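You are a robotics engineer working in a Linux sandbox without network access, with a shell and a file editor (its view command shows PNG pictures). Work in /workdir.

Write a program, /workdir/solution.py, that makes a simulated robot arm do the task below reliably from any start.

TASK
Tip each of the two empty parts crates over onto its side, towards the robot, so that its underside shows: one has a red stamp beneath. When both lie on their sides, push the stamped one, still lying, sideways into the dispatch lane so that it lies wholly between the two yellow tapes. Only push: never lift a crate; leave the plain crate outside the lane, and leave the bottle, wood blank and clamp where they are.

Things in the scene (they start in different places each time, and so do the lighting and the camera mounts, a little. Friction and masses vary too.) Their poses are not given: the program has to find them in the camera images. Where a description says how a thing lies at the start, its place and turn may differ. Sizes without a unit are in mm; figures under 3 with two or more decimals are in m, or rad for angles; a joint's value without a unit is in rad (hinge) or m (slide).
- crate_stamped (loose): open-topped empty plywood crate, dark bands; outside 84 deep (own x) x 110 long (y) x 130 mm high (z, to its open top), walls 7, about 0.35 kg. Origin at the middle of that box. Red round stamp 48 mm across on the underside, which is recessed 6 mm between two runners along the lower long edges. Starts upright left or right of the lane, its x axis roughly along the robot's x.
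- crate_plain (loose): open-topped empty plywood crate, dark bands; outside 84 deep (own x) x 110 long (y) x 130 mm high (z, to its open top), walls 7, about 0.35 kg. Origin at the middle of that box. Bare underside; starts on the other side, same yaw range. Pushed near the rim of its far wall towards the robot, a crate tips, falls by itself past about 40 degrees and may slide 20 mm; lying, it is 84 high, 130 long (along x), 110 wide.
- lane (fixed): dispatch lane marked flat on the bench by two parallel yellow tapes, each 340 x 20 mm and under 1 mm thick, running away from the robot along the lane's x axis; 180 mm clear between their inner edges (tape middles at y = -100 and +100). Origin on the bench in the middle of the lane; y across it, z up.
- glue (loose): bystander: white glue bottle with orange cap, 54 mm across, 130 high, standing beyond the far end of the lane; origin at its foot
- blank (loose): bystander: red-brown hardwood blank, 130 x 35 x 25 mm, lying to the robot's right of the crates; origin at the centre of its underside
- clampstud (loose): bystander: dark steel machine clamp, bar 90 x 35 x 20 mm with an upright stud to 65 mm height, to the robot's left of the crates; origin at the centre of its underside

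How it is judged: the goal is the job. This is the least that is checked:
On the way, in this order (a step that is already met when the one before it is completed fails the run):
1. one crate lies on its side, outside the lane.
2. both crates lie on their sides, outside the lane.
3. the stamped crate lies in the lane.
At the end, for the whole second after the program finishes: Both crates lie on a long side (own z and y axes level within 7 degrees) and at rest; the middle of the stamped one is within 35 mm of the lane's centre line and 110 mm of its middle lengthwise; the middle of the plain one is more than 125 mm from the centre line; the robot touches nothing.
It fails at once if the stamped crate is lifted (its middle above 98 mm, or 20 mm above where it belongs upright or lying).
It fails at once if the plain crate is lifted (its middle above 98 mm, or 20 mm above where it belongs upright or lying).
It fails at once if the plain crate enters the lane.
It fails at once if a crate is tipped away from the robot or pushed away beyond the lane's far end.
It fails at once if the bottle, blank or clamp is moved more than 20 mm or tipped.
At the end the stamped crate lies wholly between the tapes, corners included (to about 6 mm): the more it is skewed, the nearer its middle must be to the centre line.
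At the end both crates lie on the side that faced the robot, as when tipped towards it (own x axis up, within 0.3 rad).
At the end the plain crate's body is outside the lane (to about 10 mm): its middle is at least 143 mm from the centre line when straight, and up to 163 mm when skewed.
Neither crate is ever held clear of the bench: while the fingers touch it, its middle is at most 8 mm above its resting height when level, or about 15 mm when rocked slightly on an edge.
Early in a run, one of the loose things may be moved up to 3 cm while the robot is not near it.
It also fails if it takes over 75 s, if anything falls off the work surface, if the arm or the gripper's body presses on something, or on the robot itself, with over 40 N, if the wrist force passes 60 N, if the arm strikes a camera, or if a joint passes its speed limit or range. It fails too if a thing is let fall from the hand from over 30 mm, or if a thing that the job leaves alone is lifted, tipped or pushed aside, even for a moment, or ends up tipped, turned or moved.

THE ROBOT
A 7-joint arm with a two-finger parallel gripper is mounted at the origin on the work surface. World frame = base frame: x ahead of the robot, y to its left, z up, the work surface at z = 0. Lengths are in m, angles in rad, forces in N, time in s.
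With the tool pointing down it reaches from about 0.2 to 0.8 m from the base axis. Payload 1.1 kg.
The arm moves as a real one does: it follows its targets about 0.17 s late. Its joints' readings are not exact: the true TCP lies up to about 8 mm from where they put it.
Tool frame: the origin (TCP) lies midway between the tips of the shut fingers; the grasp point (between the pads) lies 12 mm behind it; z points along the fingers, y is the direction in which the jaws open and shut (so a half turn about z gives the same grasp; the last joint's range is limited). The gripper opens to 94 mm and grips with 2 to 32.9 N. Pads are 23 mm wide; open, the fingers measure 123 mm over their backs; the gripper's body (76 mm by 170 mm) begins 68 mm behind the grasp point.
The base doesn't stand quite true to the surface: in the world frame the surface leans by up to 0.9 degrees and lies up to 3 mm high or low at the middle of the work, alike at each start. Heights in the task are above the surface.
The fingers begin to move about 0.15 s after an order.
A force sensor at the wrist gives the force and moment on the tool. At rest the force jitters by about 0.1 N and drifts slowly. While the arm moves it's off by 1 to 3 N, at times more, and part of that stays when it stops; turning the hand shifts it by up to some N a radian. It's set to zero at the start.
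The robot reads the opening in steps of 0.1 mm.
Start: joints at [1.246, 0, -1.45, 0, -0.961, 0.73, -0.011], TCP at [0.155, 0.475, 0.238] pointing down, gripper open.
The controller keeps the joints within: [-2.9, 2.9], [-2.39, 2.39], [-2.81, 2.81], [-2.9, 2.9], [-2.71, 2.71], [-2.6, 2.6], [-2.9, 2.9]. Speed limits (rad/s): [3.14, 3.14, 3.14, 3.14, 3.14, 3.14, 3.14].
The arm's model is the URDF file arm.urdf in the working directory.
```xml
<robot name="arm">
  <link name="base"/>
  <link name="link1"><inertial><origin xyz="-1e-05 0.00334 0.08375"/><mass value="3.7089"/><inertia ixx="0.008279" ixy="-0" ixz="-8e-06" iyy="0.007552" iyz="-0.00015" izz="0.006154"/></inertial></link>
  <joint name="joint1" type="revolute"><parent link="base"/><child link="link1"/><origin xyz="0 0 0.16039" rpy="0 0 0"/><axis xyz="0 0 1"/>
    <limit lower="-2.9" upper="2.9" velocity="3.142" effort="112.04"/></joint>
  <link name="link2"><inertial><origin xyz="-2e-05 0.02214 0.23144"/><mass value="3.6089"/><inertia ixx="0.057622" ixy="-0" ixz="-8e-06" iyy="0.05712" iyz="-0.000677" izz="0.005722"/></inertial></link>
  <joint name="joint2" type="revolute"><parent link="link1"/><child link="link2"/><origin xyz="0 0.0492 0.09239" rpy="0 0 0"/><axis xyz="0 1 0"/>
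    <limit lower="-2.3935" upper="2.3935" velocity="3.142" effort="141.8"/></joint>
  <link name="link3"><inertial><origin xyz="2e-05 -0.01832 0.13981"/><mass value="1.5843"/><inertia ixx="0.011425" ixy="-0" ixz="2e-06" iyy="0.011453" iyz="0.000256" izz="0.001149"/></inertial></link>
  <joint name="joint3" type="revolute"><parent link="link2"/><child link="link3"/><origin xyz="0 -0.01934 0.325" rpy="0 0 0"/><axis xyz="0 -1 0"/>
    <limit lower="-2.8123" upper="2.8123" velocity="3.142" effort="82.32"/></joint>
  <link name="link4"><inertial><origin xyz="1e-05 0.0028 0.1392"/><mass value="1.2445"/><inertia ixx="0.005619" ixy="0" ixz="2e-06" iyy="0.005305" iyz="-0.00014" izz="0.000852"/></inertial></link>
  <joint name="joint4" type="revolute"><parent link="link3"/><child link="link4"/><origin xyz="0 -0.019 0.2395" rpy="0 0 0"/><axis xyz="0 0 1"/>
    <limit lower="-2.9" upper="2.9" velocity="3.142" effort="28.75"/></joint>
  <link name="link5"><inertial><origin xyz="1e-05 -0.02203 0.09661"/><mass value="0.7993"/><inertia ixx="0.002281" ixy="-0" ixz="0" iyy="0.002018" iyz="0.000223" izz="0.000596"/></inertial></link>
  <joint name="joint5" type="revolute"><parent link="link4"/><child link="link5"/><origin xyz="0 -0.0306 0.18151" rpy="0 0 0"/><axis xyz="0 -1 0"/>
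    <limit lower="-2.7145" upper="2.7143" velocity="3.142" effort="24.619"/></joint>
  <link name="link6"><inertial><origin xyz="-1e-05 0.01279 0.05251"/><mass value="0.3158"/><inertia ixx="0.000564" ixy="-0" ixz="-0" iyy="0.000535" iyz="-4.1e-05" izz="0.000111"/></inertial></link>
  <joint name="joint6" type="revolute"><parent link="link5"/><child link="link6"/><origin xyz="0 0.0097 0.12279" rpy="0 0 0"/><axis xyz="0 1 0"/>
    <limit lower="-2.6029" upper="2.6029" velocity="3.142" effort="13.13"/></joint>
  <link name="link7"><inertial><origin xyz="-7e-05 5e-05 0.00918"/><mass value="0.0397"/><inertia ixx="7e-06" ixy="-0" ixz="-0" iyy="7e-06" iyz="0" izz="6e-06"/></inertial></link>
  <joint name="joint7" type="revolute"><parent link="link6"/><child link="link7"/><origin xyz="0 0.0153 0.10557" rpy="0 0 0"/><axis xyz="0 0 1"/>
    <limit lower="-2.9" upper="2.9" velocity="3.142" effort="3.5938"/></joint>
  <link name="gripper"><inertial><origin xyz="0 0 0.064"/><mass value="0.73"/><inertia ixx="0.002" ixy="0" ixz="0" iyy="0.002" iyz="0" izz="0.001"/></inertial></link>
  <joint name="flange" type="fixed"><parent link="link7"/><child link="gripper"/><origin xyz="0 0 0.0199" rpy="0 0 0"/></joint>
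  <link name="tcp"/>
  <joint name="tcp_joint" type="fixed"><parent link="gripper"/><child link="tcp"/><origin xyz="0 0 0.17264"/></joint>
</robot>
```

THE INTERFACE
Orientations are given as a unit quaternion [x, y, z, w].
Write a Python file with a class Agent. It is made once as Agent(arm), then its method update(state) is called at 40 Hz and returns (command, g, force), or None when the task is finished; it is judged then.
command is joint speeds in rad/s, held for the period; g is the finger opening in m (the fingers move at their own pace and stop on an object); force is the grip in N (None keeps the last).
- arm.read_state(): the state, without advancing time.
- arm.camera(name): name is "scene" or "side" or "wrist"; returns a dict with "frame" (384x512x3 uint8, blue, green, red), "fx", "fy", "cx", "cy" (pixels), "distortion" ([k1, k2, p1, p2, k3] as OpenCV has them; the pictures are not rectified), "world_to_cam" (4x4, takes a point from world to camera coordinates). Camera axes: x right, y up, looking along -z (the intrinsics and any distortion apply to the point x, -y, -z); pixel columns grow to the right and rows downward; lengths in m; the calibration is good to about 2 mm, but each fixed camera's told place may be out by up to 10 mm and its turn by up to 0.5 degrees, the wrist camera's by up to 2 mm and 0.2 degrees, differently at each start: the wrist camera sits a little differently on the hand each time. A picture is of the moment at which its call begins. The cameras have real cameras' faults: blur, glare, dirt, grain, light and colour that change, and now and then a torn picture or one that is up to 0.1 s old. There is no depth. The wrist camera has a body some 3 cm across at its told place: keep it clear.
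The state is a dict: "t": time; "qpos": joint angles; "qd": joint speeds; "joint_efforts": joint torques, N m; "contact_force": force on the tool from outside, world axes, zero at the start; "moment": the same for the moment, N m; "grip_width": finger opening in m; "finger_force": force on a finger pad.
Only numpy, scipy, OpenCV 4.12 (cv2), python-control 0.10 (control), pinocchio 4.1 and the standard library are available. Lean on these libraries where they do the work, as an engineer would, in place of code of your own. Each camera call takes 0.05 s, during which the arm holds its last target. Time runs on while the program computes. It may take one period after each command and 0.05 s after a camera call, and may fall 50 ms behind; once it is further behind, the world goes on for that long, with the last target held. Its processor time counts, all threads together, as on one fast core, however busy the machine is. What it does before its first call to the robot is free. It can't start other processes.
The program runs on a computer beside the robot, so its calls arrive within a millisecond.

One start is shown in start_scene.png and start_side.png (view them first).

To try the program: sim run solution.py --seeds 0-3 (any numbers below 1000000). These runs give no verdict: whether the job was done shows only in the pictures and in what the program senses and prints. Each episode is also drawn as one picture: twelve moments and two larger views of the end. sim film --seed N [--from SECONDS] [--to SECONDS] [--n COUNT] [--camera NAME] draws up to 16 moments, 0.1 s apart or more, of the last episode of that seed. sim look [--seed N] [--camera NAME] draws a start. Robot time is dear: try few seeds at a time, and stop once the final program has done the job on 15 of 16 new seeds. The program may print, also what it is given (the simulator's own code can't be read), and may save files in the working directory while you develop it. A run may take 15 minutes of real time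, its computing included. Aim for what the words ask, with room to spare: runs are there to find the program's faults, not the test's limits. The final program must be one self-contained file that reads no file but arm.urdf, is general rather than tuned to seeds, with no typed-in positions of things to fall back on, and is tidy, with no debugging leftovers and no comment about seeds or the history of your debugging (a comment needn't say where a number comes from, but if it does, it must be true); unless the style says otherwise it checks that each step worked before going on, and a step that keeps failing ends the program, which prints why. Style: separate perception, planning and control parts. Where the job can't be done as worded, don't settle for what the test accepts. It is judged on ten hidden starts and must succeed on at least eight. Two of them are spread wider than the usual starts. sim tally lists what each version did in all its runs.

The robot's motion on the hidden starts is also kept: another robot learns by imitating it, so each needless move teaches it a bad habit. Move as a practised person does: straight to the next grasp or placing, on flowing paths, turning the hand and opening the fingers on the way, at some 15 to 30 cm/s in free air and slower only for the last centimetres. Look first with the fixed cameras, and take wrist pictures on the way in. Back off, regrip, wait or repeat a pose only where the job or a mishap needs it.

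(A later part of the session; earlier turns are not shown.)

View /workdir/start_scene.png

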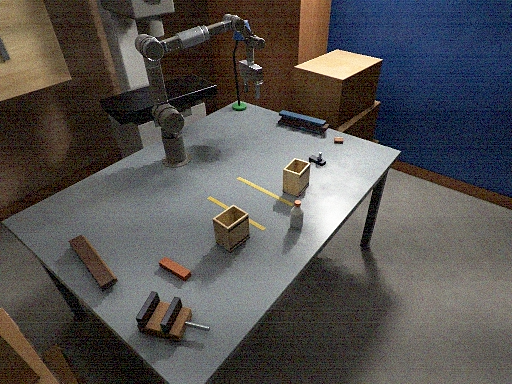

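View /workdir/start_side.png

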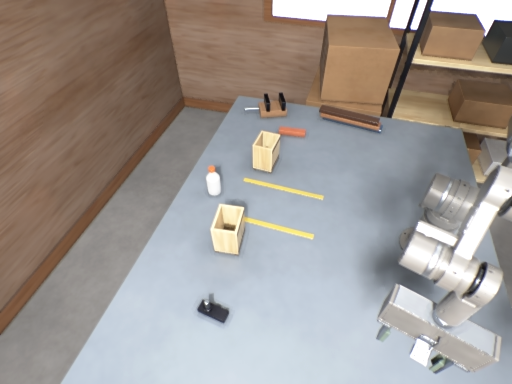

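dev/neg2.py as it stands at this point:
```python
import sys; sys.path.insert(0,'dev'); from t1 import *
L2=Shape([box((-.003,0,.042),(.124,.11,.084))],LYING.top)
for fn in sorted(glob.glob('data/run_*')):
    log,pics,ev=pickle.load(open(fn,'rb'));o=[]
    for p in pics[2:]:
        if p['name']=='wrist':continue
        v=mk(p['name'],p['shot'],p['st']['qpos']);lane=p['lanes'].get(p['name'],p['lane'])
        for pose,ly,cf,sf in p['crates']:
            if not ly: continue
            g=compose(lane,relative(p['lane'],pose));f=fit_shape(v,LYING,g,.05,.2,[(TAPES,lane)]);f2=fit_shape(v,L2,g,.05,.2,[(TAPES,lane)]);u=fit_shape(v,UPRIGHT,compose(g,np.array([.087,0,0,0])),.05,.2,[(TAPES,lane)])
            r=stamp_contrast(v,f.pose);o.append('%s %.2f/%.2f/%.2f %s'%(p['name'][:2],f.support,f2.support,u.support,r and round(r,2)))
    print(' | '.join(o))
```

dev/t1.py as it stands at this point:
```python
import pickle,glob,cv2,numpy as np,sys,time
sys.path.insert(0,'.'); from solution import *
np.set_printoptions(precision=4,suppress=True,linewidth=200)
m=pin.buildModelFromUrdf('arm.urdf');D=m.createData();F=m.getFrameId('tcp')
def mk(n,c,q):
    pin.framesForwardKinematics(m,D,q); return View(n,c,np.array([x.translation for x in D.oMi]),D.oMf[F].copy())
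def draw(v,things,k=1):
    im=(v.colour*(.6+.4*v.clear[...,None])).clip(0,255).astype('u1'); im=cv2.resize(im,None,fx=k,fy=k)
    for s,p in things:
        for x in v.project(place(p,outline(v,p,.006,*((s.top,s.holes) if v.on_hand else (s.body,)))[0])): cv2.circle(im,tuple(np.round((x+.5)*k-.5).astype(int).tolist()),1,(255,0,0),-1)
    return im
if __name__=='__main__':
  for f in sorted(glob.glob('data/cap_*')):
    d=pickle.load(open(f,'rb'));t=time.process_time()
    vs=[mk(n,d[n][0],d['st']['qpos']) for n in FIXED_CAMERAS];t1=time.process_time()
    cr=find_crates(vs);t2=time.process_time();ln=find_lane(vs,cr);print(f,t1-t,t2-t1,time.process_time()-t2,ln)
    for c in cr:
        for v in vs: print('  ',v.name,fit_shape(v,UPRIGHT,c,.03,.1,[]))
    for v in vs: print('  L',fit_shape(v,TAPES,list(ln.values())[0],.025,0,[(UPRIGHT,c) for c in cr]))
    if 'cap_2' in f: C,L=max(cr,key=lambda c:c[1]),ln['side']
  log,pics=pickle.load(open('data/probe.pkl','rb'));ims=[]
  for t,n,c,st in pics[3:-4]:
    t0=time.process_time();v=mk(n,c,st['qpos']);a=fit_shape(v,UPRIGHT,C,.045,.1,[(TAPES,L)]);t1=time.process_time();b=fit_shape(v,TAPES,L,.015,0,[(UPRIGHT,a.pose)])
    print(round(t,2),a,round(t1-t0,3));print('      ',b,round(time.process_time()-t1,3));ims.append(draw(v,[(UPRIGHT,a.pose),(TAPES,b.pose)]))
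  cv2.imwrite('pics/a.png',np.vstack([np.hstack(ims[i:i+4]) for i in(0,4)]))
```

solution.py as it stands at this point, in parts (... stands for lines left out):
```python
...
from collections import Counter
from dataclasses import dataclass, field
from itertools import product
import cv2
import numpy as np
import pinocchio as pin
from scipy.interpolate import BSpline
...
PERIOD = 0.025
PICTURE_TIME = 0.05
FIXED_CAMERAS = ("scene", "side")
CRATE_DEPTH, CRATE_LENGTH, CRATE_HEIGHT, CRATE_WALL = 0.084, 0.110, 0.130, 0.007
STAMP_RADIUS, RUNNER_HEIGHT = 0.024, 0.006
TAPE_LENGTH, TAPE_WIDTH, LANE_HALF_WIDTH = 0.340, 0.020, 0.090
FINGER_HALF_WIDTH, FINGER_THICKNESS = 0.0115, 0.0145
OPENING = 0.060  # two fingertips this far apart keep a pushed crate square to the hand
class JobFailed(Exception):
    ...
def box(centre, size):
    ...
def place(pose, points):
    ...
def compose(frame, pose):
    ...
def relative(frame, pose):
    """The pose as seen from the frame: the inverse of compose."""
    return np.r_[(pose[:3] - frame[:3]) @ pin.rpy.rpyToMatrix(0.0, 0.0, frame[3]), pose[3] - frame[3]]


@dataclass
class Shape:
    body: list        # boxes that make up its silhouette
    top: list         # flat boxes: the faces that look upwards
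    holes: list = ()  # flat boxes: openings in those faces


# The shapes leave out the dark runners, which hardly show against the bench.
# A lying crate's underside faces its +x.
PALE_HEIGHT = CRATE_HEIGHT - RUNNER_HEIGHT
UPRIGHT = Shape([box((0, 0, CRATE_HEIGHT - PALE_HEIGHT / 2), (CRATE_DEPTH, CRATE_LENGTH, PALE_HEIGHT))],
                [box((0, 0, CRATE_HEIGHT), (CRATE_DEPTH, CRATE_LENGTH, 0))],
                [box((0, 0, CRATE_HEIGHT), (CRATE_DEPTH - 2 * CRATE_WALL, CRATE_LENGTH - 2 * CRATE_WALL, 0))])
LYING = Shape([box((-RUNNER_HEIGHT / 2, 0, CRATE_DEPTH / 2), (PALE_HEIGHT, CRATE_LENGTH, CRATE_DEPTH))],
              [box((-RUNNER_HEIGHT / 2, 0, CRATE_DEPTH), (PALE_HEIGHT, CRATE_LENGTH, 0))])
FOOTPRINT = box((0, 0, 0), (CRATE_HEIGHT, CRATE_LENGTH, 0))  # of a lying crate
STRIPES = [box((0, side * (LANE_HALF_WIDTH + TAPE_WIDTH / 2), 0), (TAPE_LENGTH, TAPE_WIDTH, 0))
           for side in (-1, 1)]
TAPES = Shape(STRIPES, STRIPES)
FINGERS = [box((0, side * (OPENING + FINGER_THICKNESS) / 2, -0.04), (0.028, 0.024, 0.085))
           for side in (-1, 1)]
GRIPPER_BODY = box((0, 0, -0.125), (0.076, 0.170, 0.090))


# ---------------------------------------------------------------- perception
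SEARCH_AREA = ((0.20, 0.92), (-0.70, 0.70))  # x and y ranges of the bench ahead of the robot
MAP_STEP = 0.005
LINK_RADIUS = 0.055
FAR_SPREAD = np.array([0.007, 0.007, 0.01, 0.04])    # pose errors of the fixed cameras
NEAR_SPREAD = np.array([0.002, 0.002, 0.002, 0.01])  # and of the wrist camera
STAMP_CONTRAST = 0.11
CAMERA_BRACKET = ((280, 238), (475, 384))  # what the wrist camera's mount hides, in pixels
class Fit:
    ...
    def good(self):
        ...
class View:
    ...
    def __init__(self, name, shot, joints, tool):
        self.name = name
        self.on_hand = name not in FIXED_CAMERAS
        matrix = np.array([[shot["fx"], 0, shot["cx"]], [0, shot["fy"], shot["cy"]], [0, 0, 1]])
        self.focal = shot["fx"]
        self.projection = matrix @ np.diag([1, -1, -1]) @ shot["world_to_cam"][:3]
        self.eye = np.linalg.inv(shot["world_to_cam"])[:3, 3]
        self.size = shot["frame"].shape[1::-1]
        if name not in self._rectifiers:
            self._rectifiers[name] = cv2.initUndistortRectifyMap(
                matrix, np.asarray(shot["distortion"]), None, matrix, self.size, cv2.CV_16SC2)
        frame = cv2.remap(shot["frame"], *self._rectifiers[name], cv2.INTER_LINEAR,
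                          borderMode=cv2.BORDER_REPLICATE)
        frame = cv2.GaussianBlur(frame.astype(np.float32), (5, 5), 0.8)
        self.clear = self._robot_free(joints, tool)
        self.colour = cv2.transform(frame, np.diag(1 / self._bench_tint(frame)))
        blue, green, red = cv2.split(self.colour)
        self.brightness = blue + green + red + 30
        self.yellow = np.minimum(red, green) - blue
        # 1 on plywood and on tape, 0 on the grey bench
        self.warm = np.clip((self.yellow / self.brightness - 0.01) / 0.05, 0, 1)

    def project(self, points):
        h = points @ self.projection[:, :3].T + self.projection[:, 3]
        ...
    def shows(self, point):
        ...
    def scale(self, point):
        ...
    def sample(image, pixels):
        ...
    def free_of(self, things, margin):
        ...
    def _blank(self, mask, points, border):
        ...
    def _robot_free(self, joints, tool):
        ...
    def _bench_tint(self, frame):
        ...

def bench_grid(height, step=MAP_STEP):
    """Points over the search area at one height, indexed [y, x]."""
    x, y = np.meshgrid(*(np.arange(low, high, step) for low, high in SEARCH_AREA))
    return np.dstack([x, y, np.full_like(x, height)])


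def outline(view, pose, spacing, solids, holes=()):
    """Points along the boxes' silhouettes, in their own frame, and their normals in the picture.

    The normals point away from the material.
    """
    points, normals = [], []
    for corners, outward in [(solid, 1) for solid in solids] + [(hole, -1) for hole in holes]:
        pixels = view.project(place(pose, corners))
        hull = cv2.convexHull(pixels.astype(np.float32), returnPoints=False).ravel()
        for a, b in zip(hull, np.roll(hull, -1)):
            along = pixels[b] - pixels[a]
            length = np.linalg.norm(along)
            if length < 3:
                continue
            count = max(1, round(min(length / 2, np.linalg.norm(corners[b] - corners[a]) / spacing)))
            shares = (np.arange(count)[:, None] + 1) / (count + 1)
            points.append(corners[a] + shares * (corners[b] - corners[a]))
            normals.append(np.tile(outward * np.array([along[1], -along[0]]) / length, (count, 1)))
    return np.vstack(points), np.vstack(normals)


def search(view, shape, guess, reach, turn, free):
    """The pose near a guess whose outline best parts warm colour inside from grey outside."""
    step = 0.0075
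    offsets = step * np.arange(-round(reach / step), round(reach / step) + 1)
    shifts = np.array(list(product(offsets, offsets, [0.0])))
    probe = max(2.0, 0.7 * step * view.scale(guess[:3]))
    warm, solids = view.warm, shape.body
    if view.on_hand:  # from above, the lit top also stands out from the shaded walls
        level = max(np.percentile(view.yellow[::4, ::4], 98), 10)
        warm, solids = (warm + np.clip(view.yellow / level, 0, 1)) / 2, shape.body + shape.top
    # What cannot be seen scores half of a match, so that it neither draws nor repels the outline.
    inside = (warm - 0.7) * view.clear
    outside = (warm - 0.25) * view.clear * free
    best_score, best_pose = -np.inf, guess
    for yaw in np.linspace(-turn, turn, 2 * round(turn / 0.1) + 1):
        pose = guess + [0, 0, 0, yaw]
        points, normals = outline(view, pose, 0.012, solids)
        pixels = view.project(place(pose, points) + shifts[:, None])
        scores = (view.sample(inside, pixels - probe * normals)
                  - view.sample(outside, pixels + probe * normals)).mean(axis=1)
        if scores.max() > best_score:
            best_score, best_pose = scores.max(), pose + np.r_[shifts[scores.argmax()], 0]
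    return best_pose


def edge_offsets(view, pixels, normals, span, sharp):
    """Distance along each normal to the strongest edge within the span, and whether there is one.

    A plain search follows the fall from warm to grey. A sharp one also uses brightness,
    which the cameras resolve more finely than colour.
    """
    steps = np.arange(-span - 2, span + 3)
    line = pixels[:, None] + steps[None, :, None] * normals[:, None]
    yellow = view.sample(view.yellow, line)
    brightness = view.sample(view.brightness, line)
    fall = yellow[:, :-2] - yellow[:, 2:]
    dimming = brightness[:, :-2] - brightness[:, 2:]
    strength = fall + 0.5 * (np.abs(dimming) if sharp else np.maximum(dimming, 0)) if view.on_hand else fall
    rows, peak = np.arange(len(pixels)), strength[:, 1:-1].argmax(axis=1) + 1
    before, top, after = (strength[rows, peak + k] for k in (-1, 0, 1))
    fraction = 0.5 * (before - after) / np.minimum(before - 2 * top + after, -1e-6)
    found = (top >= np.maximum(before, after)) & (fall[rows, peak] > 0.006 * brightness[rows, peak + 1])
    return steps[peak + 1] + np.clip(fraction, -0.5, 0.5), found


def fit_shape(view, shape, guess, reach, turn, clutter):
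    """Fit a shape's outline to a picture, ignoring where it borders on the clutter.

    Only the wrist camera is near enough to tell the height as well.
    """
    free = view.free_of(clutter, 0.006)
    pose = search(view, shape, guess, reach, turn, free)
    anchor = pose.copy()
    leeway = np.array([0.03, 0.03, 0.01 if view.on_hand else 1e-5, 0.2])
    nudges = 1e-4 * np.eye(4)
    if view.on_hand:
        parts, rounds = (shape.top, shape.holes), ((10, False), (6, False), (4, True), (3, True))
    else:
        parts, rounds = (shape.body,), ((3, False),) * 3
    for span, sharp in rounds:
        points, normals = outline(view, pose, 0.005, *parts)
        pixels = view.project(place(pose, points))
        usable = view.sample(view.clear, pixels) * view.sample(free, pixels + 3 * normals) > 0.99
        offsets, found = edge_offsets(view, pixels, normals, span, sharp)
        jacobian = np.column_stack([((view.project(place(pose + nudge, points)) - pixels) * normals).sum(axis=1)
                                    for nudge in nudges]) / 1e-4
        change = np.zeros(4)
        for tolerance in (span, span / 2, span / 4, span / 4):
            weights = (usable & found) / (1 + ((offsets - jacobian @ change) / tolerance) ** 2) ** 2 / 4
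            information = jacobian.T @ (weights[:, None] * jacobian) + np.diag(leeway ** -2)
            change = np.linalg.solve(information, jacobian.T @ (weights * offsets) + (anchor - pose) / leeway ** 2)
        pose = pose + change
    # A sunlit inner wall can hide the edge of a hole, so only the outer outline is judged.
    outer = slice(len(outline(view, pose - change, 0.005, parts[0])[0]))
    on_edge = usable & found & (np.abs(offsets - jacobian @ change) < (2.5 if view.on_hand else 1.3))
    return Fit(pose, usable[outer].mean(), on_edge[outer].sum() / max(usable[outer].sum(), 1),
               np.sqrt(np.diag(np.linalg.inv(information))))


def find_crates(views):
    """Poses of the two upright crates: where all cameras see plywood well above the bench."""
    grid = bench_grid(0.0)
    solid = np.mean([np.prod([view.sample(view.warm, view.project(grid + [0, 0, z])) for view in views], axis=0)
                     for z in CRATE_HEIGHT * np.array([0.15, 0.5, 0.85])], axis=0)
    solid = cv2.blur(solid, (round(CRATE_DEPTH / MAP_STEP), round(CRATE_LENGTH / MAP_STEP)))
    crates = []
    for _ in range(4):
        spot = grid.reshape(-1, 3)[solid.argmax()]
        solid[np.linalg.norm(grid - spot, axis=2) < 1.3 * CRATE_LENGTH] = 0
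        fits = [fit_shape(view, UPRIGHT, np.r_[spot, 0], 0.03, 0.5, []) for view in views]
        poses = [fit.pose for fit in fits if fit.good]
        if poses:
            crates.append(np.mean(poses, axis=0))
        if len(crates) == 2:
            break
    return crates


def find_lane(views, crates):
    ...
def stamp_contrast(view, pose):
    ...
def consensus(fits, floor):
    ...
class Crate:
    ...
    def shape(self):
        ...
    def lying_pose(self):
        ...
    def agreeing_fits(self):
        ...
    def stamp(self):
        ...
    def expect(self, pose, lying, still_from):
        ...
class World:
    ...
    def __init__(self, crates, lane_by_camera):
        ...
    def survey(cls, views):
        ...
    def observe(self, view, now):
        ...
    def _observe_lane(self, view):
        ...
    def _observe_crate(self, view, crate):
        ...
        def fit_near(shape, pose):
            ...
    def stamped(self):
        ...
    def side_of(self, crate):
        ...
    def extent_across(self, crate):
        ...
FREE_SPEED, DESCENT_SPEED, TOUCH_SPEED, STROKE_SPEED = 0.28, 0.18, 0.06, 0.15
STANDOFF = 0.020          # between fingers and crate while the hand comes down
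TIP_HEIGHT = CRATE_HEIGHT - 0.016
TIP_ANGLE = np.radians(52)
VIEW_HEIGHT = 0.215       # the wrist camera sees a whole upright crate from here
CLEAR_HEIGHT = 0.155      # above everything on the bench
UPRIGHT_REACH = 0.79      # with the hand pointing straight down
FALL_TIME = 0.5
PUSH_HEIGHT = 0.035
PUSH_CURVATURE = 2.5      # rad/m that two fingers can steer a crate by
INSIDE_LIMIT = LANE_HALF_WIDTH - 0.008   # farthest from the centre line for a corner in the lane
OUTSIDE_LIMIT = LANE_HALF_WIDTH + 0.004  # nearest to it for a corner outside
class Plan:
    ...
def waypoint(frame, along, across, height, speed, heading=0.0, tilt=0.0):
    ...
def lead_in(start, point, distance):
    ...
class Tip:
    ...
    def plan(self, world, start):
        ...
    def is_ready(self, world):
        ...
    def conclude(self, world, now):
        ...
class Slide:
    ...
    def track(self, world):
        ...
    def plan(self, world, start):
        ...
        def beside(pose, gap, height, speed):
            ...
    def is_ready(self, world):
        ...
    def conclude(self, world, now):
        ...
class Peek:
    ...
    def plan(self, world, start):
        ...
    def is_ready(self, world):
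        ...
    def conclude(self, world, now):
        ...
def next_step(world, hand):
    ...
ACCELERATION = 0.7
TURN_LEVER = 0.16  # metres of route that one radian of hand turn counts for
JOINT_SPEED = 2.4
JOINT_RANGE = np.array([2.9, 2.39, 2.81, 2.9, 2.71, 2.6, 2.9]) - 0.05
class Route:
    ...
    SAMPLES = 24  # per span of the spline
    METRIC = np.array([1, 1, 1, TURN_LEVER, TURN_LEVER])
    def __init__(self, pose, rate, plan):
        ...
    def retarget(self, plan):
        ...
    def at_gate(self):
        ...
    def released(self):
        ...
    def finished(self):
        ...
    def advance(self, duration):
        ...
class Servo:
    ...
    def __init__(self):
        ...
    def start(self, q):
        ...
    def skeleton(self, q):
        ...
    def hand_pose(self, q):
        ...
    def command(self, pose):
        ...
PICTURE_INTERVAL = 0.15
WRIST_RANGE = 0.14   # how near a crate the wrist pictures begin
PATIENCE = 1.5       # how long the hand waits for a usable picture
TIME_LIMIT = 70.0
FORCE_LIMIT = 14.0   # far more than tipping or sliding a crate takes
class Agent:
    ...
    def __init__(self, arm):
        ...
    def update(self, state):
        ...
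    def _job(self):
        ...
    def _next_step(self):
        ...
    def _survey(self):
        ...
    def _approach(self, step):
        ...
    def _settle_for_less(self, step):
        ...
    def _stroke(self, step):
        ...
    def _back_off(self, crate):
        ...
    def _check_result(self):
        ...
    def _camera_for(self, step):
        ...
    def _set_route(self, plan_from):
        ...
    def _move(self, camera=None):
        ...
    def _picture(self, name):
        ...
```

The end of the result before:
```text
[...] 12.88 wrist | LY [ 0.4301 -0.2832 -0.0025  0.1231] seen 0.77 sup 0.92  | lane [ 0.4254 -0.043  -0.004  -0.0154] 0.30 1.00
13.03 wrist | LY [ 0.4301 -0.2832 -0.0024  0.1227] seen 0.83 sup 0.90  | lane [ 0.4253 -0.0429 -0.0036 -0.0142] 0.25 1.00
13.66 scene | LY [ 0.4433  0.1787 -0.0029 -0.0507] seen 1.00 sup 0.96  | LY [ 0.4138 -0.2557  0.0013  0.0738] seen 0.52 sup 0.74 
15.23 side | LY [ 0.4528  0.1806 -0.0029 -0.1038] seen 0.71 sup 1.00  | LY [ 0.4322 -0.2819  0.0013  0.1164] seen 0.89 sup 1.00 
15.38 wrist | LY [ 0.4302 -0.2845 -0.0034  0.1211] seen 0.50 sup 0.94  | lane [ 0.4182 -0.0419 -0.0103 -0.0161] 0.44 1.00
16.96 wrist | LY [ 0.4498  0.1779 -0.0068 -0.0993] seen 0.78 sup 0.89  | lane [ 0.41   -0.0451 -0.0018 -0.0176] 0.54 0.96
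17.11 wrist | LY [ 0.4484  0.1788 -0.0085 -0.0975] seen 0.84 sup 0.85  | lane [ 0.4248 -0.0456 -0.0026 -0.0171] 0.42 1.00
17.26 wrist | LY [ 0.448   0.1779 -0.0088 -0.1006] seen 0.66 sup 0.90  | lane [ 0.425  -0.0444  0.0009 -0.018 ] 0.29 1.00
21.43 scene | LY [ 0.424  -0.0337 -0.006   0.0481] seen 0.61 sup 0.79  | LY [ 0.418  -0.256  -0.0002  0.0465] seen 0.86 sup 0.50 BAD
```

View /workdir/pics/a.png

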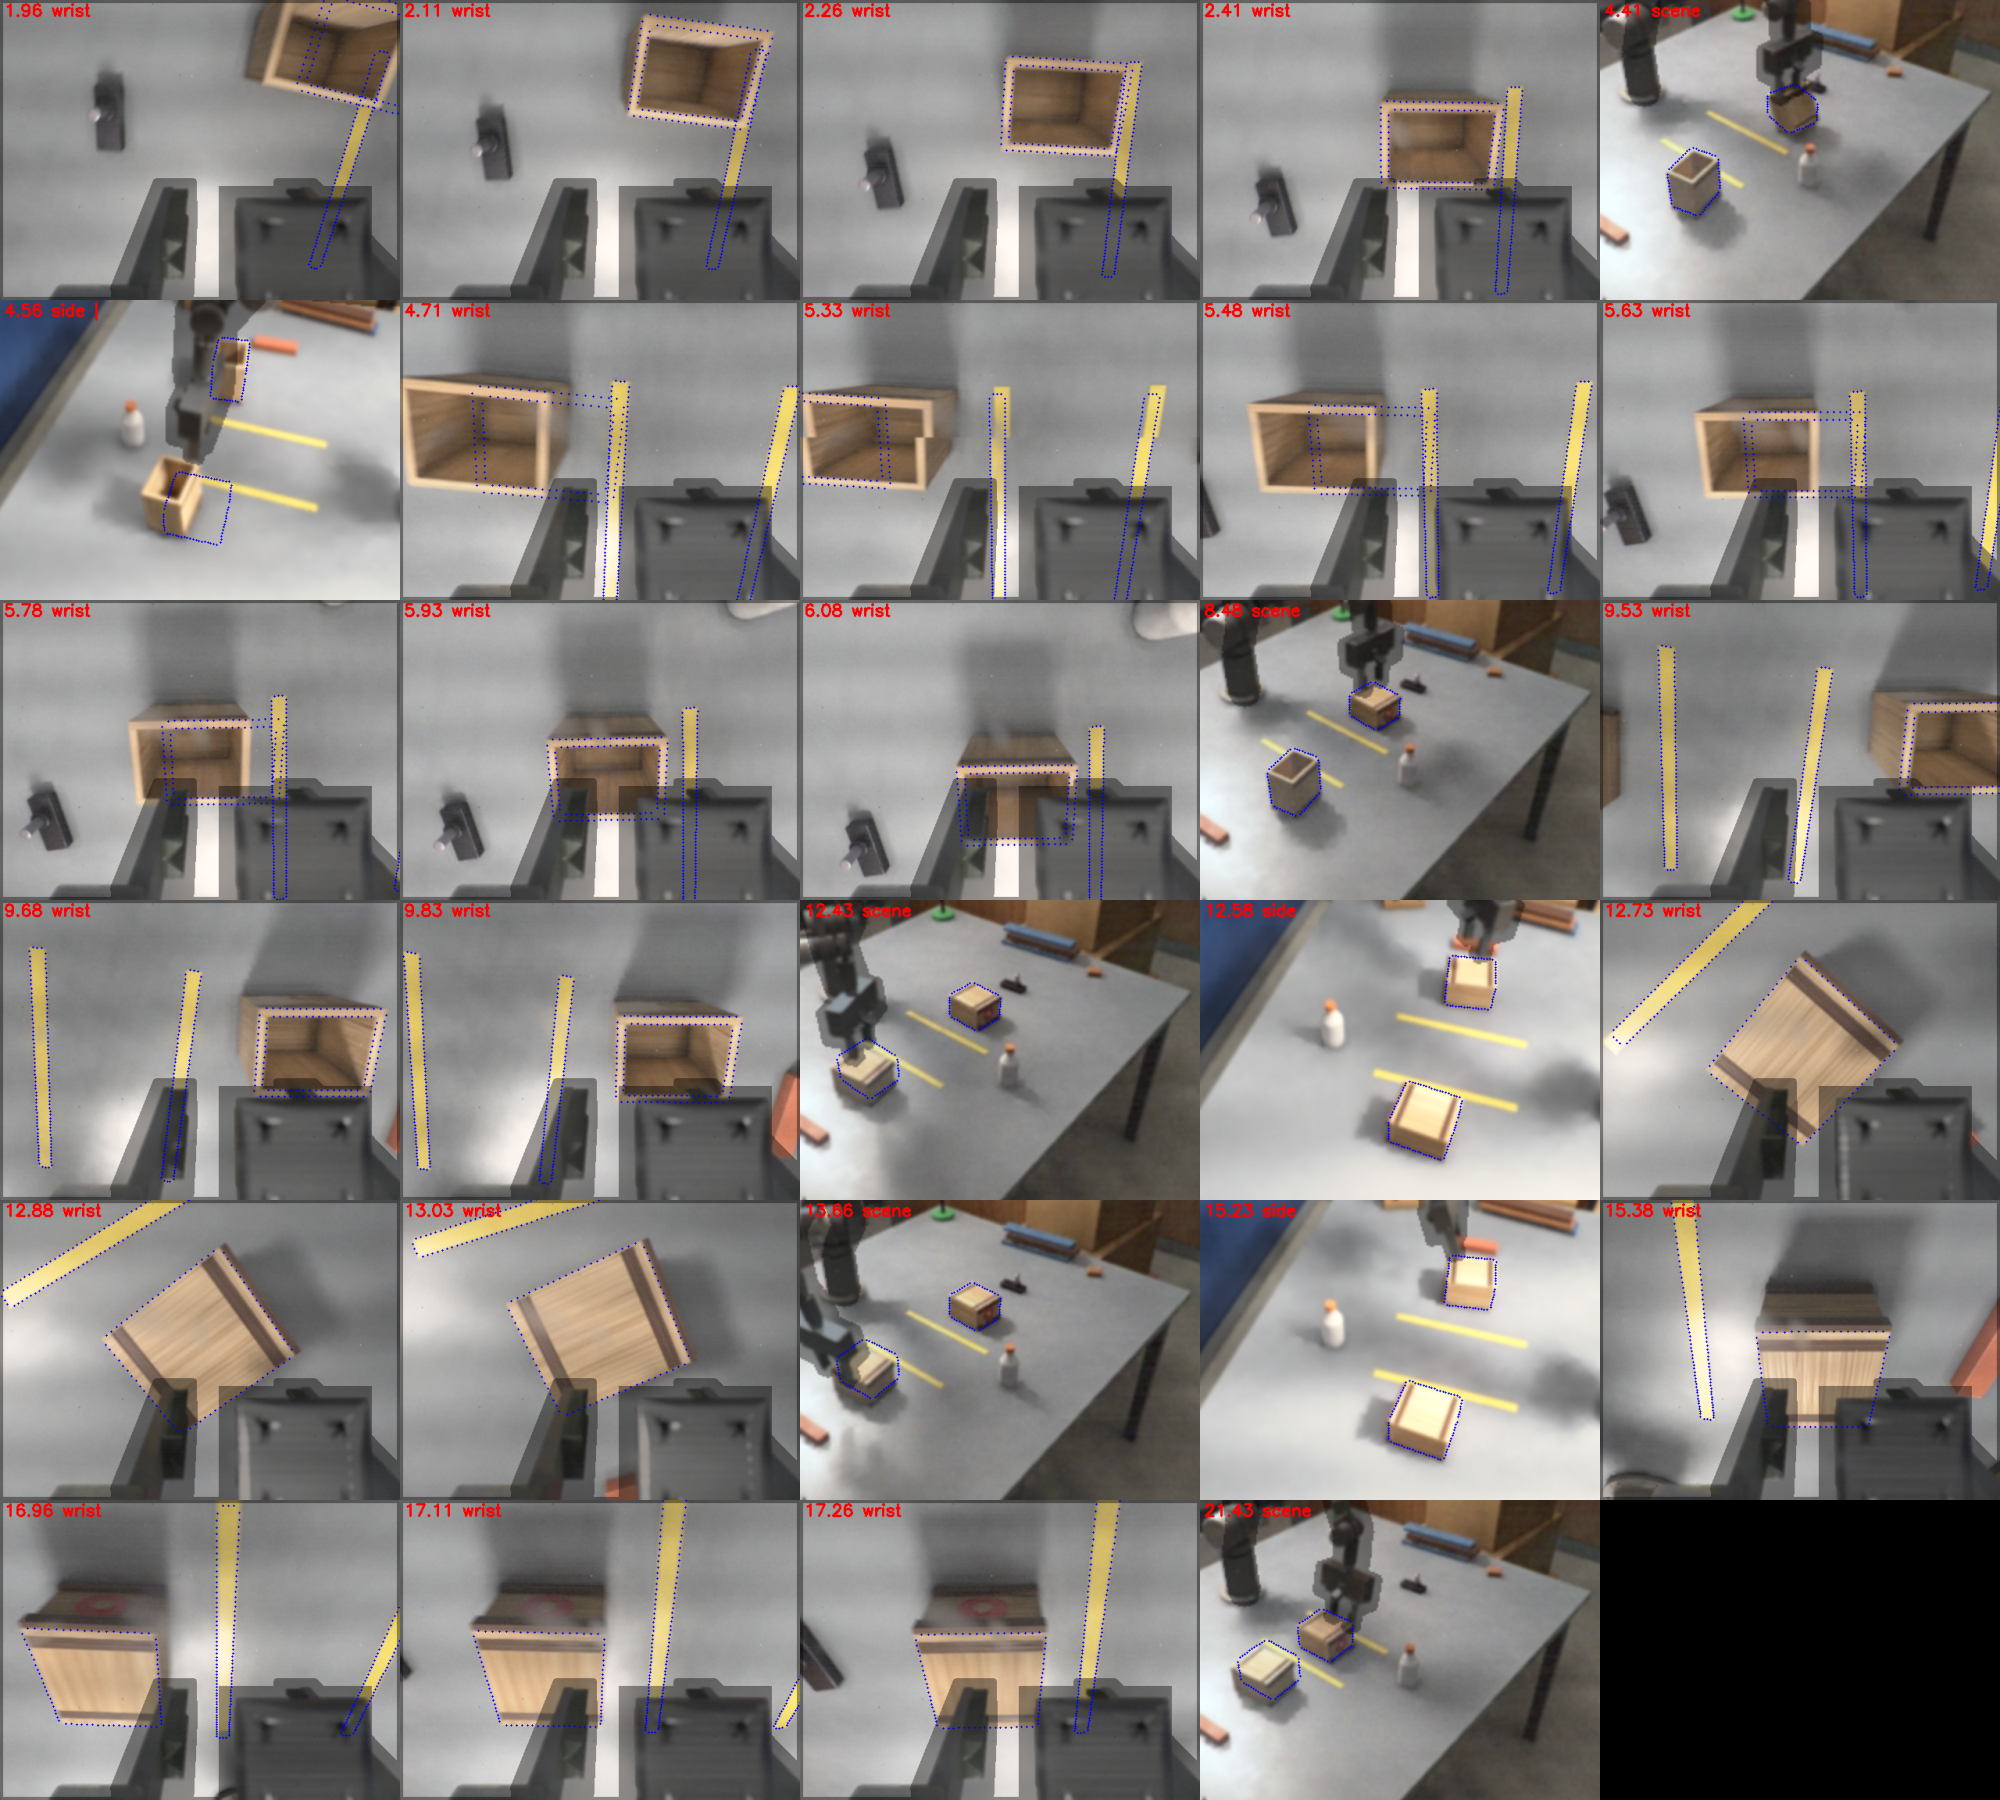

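```bash
cd /workdir; cat > dev/bench.py <<'E'
import sys; sys.path.insert(0,'dev'); from t1 import *
rng=np.random.default_rng(0);R={};worst=[];T=[]
for fn in sorted(glob.glob('data/run_*')):
    log,pics,ev=pickle.load(open(fn,'rb'))
    if len(ev)>3 and '215978' not in fn: continue
    if len(ev)<3: continue
    tips=[e for e in ev if e[1]=='Tip'][-2:];sl=ev[-1];L=pics[-1]['lane'];lanes=pics[-1]['lanes']
    for p in pics:
        t=p['st']['t'];v=mk(p['name'],p['shot'],p['st']['qpos']);lane=lanes.get(v.name,L)
        if '215978' in fn and 2.6<t<4.6: continue
        for t0,_,pose in tips:
            st=np.linalg.norm(pose[:2]-sl[2][:2])<.2
            if t<t0: sh,tr=UPRIGHT,pose
            elif t<t0+2.1 or (st and t>sl[0]): continue
            else: sh,tr=LYING,(sl[2] if st else compose(pose,np.array([-.109,0,0,0])))
            if v.on_hand and not v.shows(tr[:3]+sh.top[0].mean(0)): continue
            tr=compose(lane,relative(L,tr))
            for k in range(3):
                g=tr+rng.uniform(-1,1,4)*[.025,.025,.005*v.on_hand,.1];t1=time.process_time()
                f=fit_shape(v,sh,g,.05,.2,[(TAPES,lane)]);T.append(time.process_time()-t1);e=f.pose-tr
                r=stamp_contrast(v,f.pose) if sh is LYING and f.good else None
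                R.setdefault((v.name,'up' if sh is UPRIGHT else 'ly'),[]).append(np.r_[f.good,np.linalg.norm(e[:2]),abs(e[2]),abs(e[3]),f.support,f.seen,st,np.nan if r is None else r])
                if f.good and np.linalg.norm(e[:2])>.012 and k==0: worst.append('%s %.2f %s %s sup %.2f seen %.2f'%(fn[9:19],t,v.name,e,f.support,f.seen))
for k,a in sorted(R.items()):
    a=np.array(a);g=a[a[:,0]>0];s=g[~np.isnan(g[:,7])]
    print(k,'n',len(a),'good %.2f'%a[:,0].mean(),'xy',np.percentile(g[:,1],[50,90,100]),'z',np.percentile(g[:,2],[50,100]),'yaw',np.percentile(g[:,3],[50,90,100]),'sup',np.percentile(g[:,4],[0,10,50]),
      *(('stamp min %.2f plain %.2f..%.2f'%(s[s[:,6]>0,7].min(),s[s[:,6]==0,7].min(),s[s[:,6]==0,7].max()),) if len(s) and 0<s[:,6].mean()<1 else ()))
print('\n'.join(worst));print('time',np.percentile(T,[50,90,100]))
E
export OMP_NUM_THREADS=1; python3 dev/bench.py; cp solution.py dev/v1.py; python3 - <<'E'
s=open('solution.py').read()
def rep(a,b):
    global s
    assert s.count(a)==1,a
    s=s.replace(a,b)
def between(a,b,new):
    global s
    i=s.index(a);j=s.index(b,i);s=s[:i]+new+s[j:]
between("def search(","def find_crates",'''def search(view, shape, guess, reach, turn, free):
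    """Distinct poses near a guess whose outlines part warm colour from grey, the best first."""
    step = 0.0075
    offsets = step * np.arange(-round(reach / step), round(reach / step) + 1)
    shifts = np.array(list(product(offsets, offsets, [0.0])))
    probe = max(2.0, 0.7 * step * view.scale(guess[:3]))
    # What cannot be seen scores half of a match, so that it neither draws nor repels the outline.
    inside, outside = ((view.lit_warm - level) * view.clear * free for level in (0.6, 0.2))
    poses, scores = [], []
    for yaw in np.linspace(-turn, turn, 2 * round(turn / 0.1) + 1):
        pose = guess + [0, 0, 0, yaw]
        points, normals = outline(view, pose, 0.014, shape.body + shape.top)
        pixels = view.project(place(pose, points) + shifts[:, None])
        poses.append(pose + np.pad(shifts, ((0, 0), (0, 1))))
        scores.append((view.sample(inside, pixels - probe * normals)
                       - view.sample(outside, pixels + probe * normals)).mean(axis=1))
    poses, scores = np.vstack(poses), np.concatenate(scores)
    for _ in range(3):
        best = poses[scores.argmax()]
        scores[np.linalg.norm(poses[:, :2] - best[:2], axis=1) < 1.6 * step] = -np.inf
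        yield best


def edge_offsets(view, pixels, normals, span, sharp):
    """Distance along each normal to the strongest edge within the span, and whether there is one.

    An edge is a fall in colour or in brightness. A sharp search takes a rise in brightness too:
    the cameras resolve brightness more finely than colour.
    """
    steps = np.arange(-span - 2, span + 3)
    line = pixels[:, None] + steps[None, :, None] * normals[:, None]
    yellow, brightness = view.sample(view.yellow, line), view.sample(view.brightness, line)
    paling, dimming = yellow[:, :-2] - yellow[:, 2:], brightness[:, :-2] - brightness[:, 2:]
    strength = paling + (0.5 if view.on_hand else 0.15) * (np.abs(dimming) if sharp else np.maximum(dimming, 0))
    rows, peak = np.arange(len(pixels)), strength[:, 1:-1].argmax(axis=1) + 1
    before, top, after = (strength[rows, peak + k] for k in (-1, 0, 1))
    fraction = 0.5 * (before - after) / np.minimum(before - 2 * top + after, -1e-6)
    found = (top >= np.maximum(before, after)) & (paling[rows, peak] > 0.005 * brightness[rows, peak + 1])
    return steps[peak + 1] + np.clip(fraction, -0.5, 0.5), found


def refine(view, shape, pose, free):
    """Draw an outline onto the edges beside it by robust least squares.

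    Only the wrist camera is near enough to resolve a crate's rim and to tell its height.
    """
    if view.on_hand:
        solids, holes, rounds = shape.top, shape.holes, ((10, False), (6, False), (4, True), (3, True))
    else:
        solids, holes, rounds = shape.body + shape.top, (), ((3, False), (3, False), (2, True))
    leeway = np.array([0.03, 0.03, 0.01 if view.on_hand else 1e-5, 0.2])
    anchor = pose
    for span, sharp in rounds:
        points, normals = outline(view, pose, 0.005, solids)
        outer = slice(len(points))
        if holes:
            hole_points, hole_normals = outline(view, pose, 0.005, holes)
            points, normals = np.vstack([points, hole_points]), np.vstack([normals, -hole_normals])
        pixels = view.project(place(pose, points))
        usable = view.sample(view.clear, pixels) * view.sample(free, pixels + 3 * normals) > 0.99
        offsets, found = edge_offsets(view, pixels, normals, span, sharp)
        jacobian = np.column_stack([((view.project(place(pose + nudge, points)) - pixels) * normals).sum(axis=1)
                                    for nudge in 1e-4 * np.eye(4)]) / 1e-4
        change = np.zeros(4)
        for tolerance in (span, span / 2, span / 3, span / 3):
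            weights = (usable & found) / (1 + ((offsets - jacobian @ change) / tolerance) ** 2) ** 2 / 4
            information = jacobian.T @ (weights[:, None] * jacobian) + np.diag(leeway ** -2)
            change = np.linalg.solve(information, jacobian.T @ (weights * offsets) + (anchor - pose) / leeway ** 2)
        pose = pose + change
    # A well-lit inner wall can hide the edge of a hole, so only the outer outline is judged.
    on_edge = usable & found & (np.abs(offsets - jacobian @ change) < (2.5 if view.on_hand else 1.3))
    return Fit(pose, usable[outer].mean(), on_edge[outer].sum() / max(usable[outer].sum(), 1),
               np.sqrt(np.diag(np.linalg.inv(information))))


def fit_shape(view, shape, guess, reach, turn, clutter):
    """Fit a shape's outline to a picture, ignoring where it borders on the clutter."""
    free = view.free_of(clutter, 0.006)
    fits = []
    for pose in search(view, shape, guess, reach, turn, free):
        fits.append(refine(view, shape, pose, free))
        if fits[-1].support > 0.85:
            break
    return max(fits, key=lambda fit: (fit.good, fit.support))


''')
between("def outline(","        pixels = view.project(place(pose, corners))",'''def outline(view, pose, spacing, boxes):
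    """Points along the boxes' silhouettes, in their own frame, and their outward normals in the picture."""
    points, normals = [], []
    for corners in boxes:
''')
rep("np.tile(outward * np.array([along[1], -along[0]]) / length, (count, 1))","np.tile([along[1] / length, -along[0] / length], (count, 1))")
rep("TAPES = Shape(STRIPES, STRIPES)","TAPES = Shape(STRIPES, STRIPES)")
rep('''/ 0.05, 0, 1)
''','''/ 0.05, 0, 1)
        # The same, but higher on the lit top of a crate than on its shaded walls
        self.lit_warm = (self.warm + np.clip(self.yellow / (0.08 * np.median(self.brightness[::8, ::8]) + 10), 0, 1)) / 2
''')
open('solution.py','w').write(s)
s=open('dev/t1.py').read()
rep("*((s.top,s.holes) if v.on_hand else (s.body,))","s.top+list(s.holes) if v.on_hand else s.body+s.top")
open('dev/t1.py','w').write(s)
E
python3 dev/bench.py
```

```text
('scene', 'ly') n 93 good 0.94 xy [0.0053 0.0097 0.0778] z [0. 0.] yaw [0.0232 0.0775 0.1144] sup [0.68  0.775 0.92 ] stamp min 0.20 plain -0.04..0.22
('scene', 'up') n 63 good 1.00 xy [0.0041 0.0103 0.0117] z [0. 0.] yaw [0.023  0.0509 0.0894] sup [0.6667 0.7647 0.86  ]
('side', 'ly') n 33 good 0.91 xy [0.0041 0.0058 0.0059] z [0. 0.] yaw [0.0073 0.0229 0.0337] sup [0.7576 0.9235 1.    ]
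('side', 'up') n 42 good 1.00 xy [0.0033 0.0055 0.0061] z [0. 0.] yaw [0.016  0.0442 0.0543] sup [0.7692 0.8386 0.9142]
('wrist', 'ly') n 96 good 0.77 xy [0.0005 0.0031 0.0194] z [0.0003 0.0112] yaw [0.0005 0.002  0.0052] sup [0.6615 0.8413 0.8916] stamp min 0.02 plain -0.00..-0.00
('wrist', 'up') n 165 good 0.89 xy [0.0007 0.0015 0.0087] z [0.0006 0.0252] yaw [0.001  0.0071 0.0441] sup [0.7018 0.7646 0.9865]
215609_732 9.05 scene [-0.0102  0.0097  0.     -0.0093] sup 1.00 seen 0.67
215609_732 9.35 wrist [-0.0173  0.0055  0.0112 -0.0021] sup 0.78 seen 0.52
215609_732 10.10 wrist [-0.0137  0.0034  0.0004 -0.001 ] sup 0.68 seen 0.69
215978_177 13.66 scene [-0.0186  0.0287 -0.     -0.0337] sup 0.76 seen 0.48
time [0.0127 0.0149 0.0157]
('scene', 'ly') n 93 good 0.94 xy [0.0064 0.0111 0.0148] z [0. 0.] yaw [0.0208 0.0502 0.0979] sup [0.7206 0.7622 0.8481] stamp min 0.21 plain -0.05..0.02
('scene', 'up') n 63 good 1.00 xy [0.008  0.0107 0.0187] z [0. 0.] yaw [0.0191 0.0465 0.0998] sup [0.6747 0.739  0.8706]
('side', 'ly') n 33 good 0.91 xy [0.0036 0.0045 0.0073] z [0. 0.] yaw [0.0068 0.0212 0.0474] sup [0.6871 0.7053 0.8   ]
('side', 'up') n 42 good 1.00 xy [0.0027 0.0049 0.0076] z [0. 0.] yaw [0.016  0.0269 0.0378] sup [0.6535 0.6804 0.7772]
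('wrist', 'ly') n 96 good 0.95 xy [0.0008 0.0032 0.0193] z [0.0004 0.0111] yaw [0.0005 0.0023 0.0059] sup [0.6769 0.8478 0.8919] stamp min 0.02 plain -0.00..-0.00
('wrist', 'up') n 165 good 0.98 xy [0.0006 0.0019 0.0333] z [0.0005 0.0254] yaw [0.0013 0.0066 0.0183] sup [0.6833 0.7714 0.9742]
215609_732 10.10 wrist [-0.0137  0.0034  0.0004 -0.0011] sup 0.68 seen 0.69
215708_085 8.97 scene [ 0.0124 -0.0063  0.      0.0187] sup 0.81 seen 1.00
215724_848 5.93 wrist [ 0.0041  0.0311 -0.0002 -0.0007] sup 0.70 seen 0.78
215727_884 0.00 scene [ 0.0122 -0.0142 -0.     -0.0859] sup 0.92 seen 0.98
215727_884 6.21 wrist [0.0042 0.033  0.0006 0.0041] sup 0.80 seen 0.76
215727_884 9.11 scene [ 0.0127 -0.0005 -0.      0.0377] sup 0.80 seen 1.00
215727_884 10.41 wrist [-0.0187  0.0037  0.0006  0.0034] sup 0.97 seen 0.35
time [0.014  0.0196 0.0238]
```

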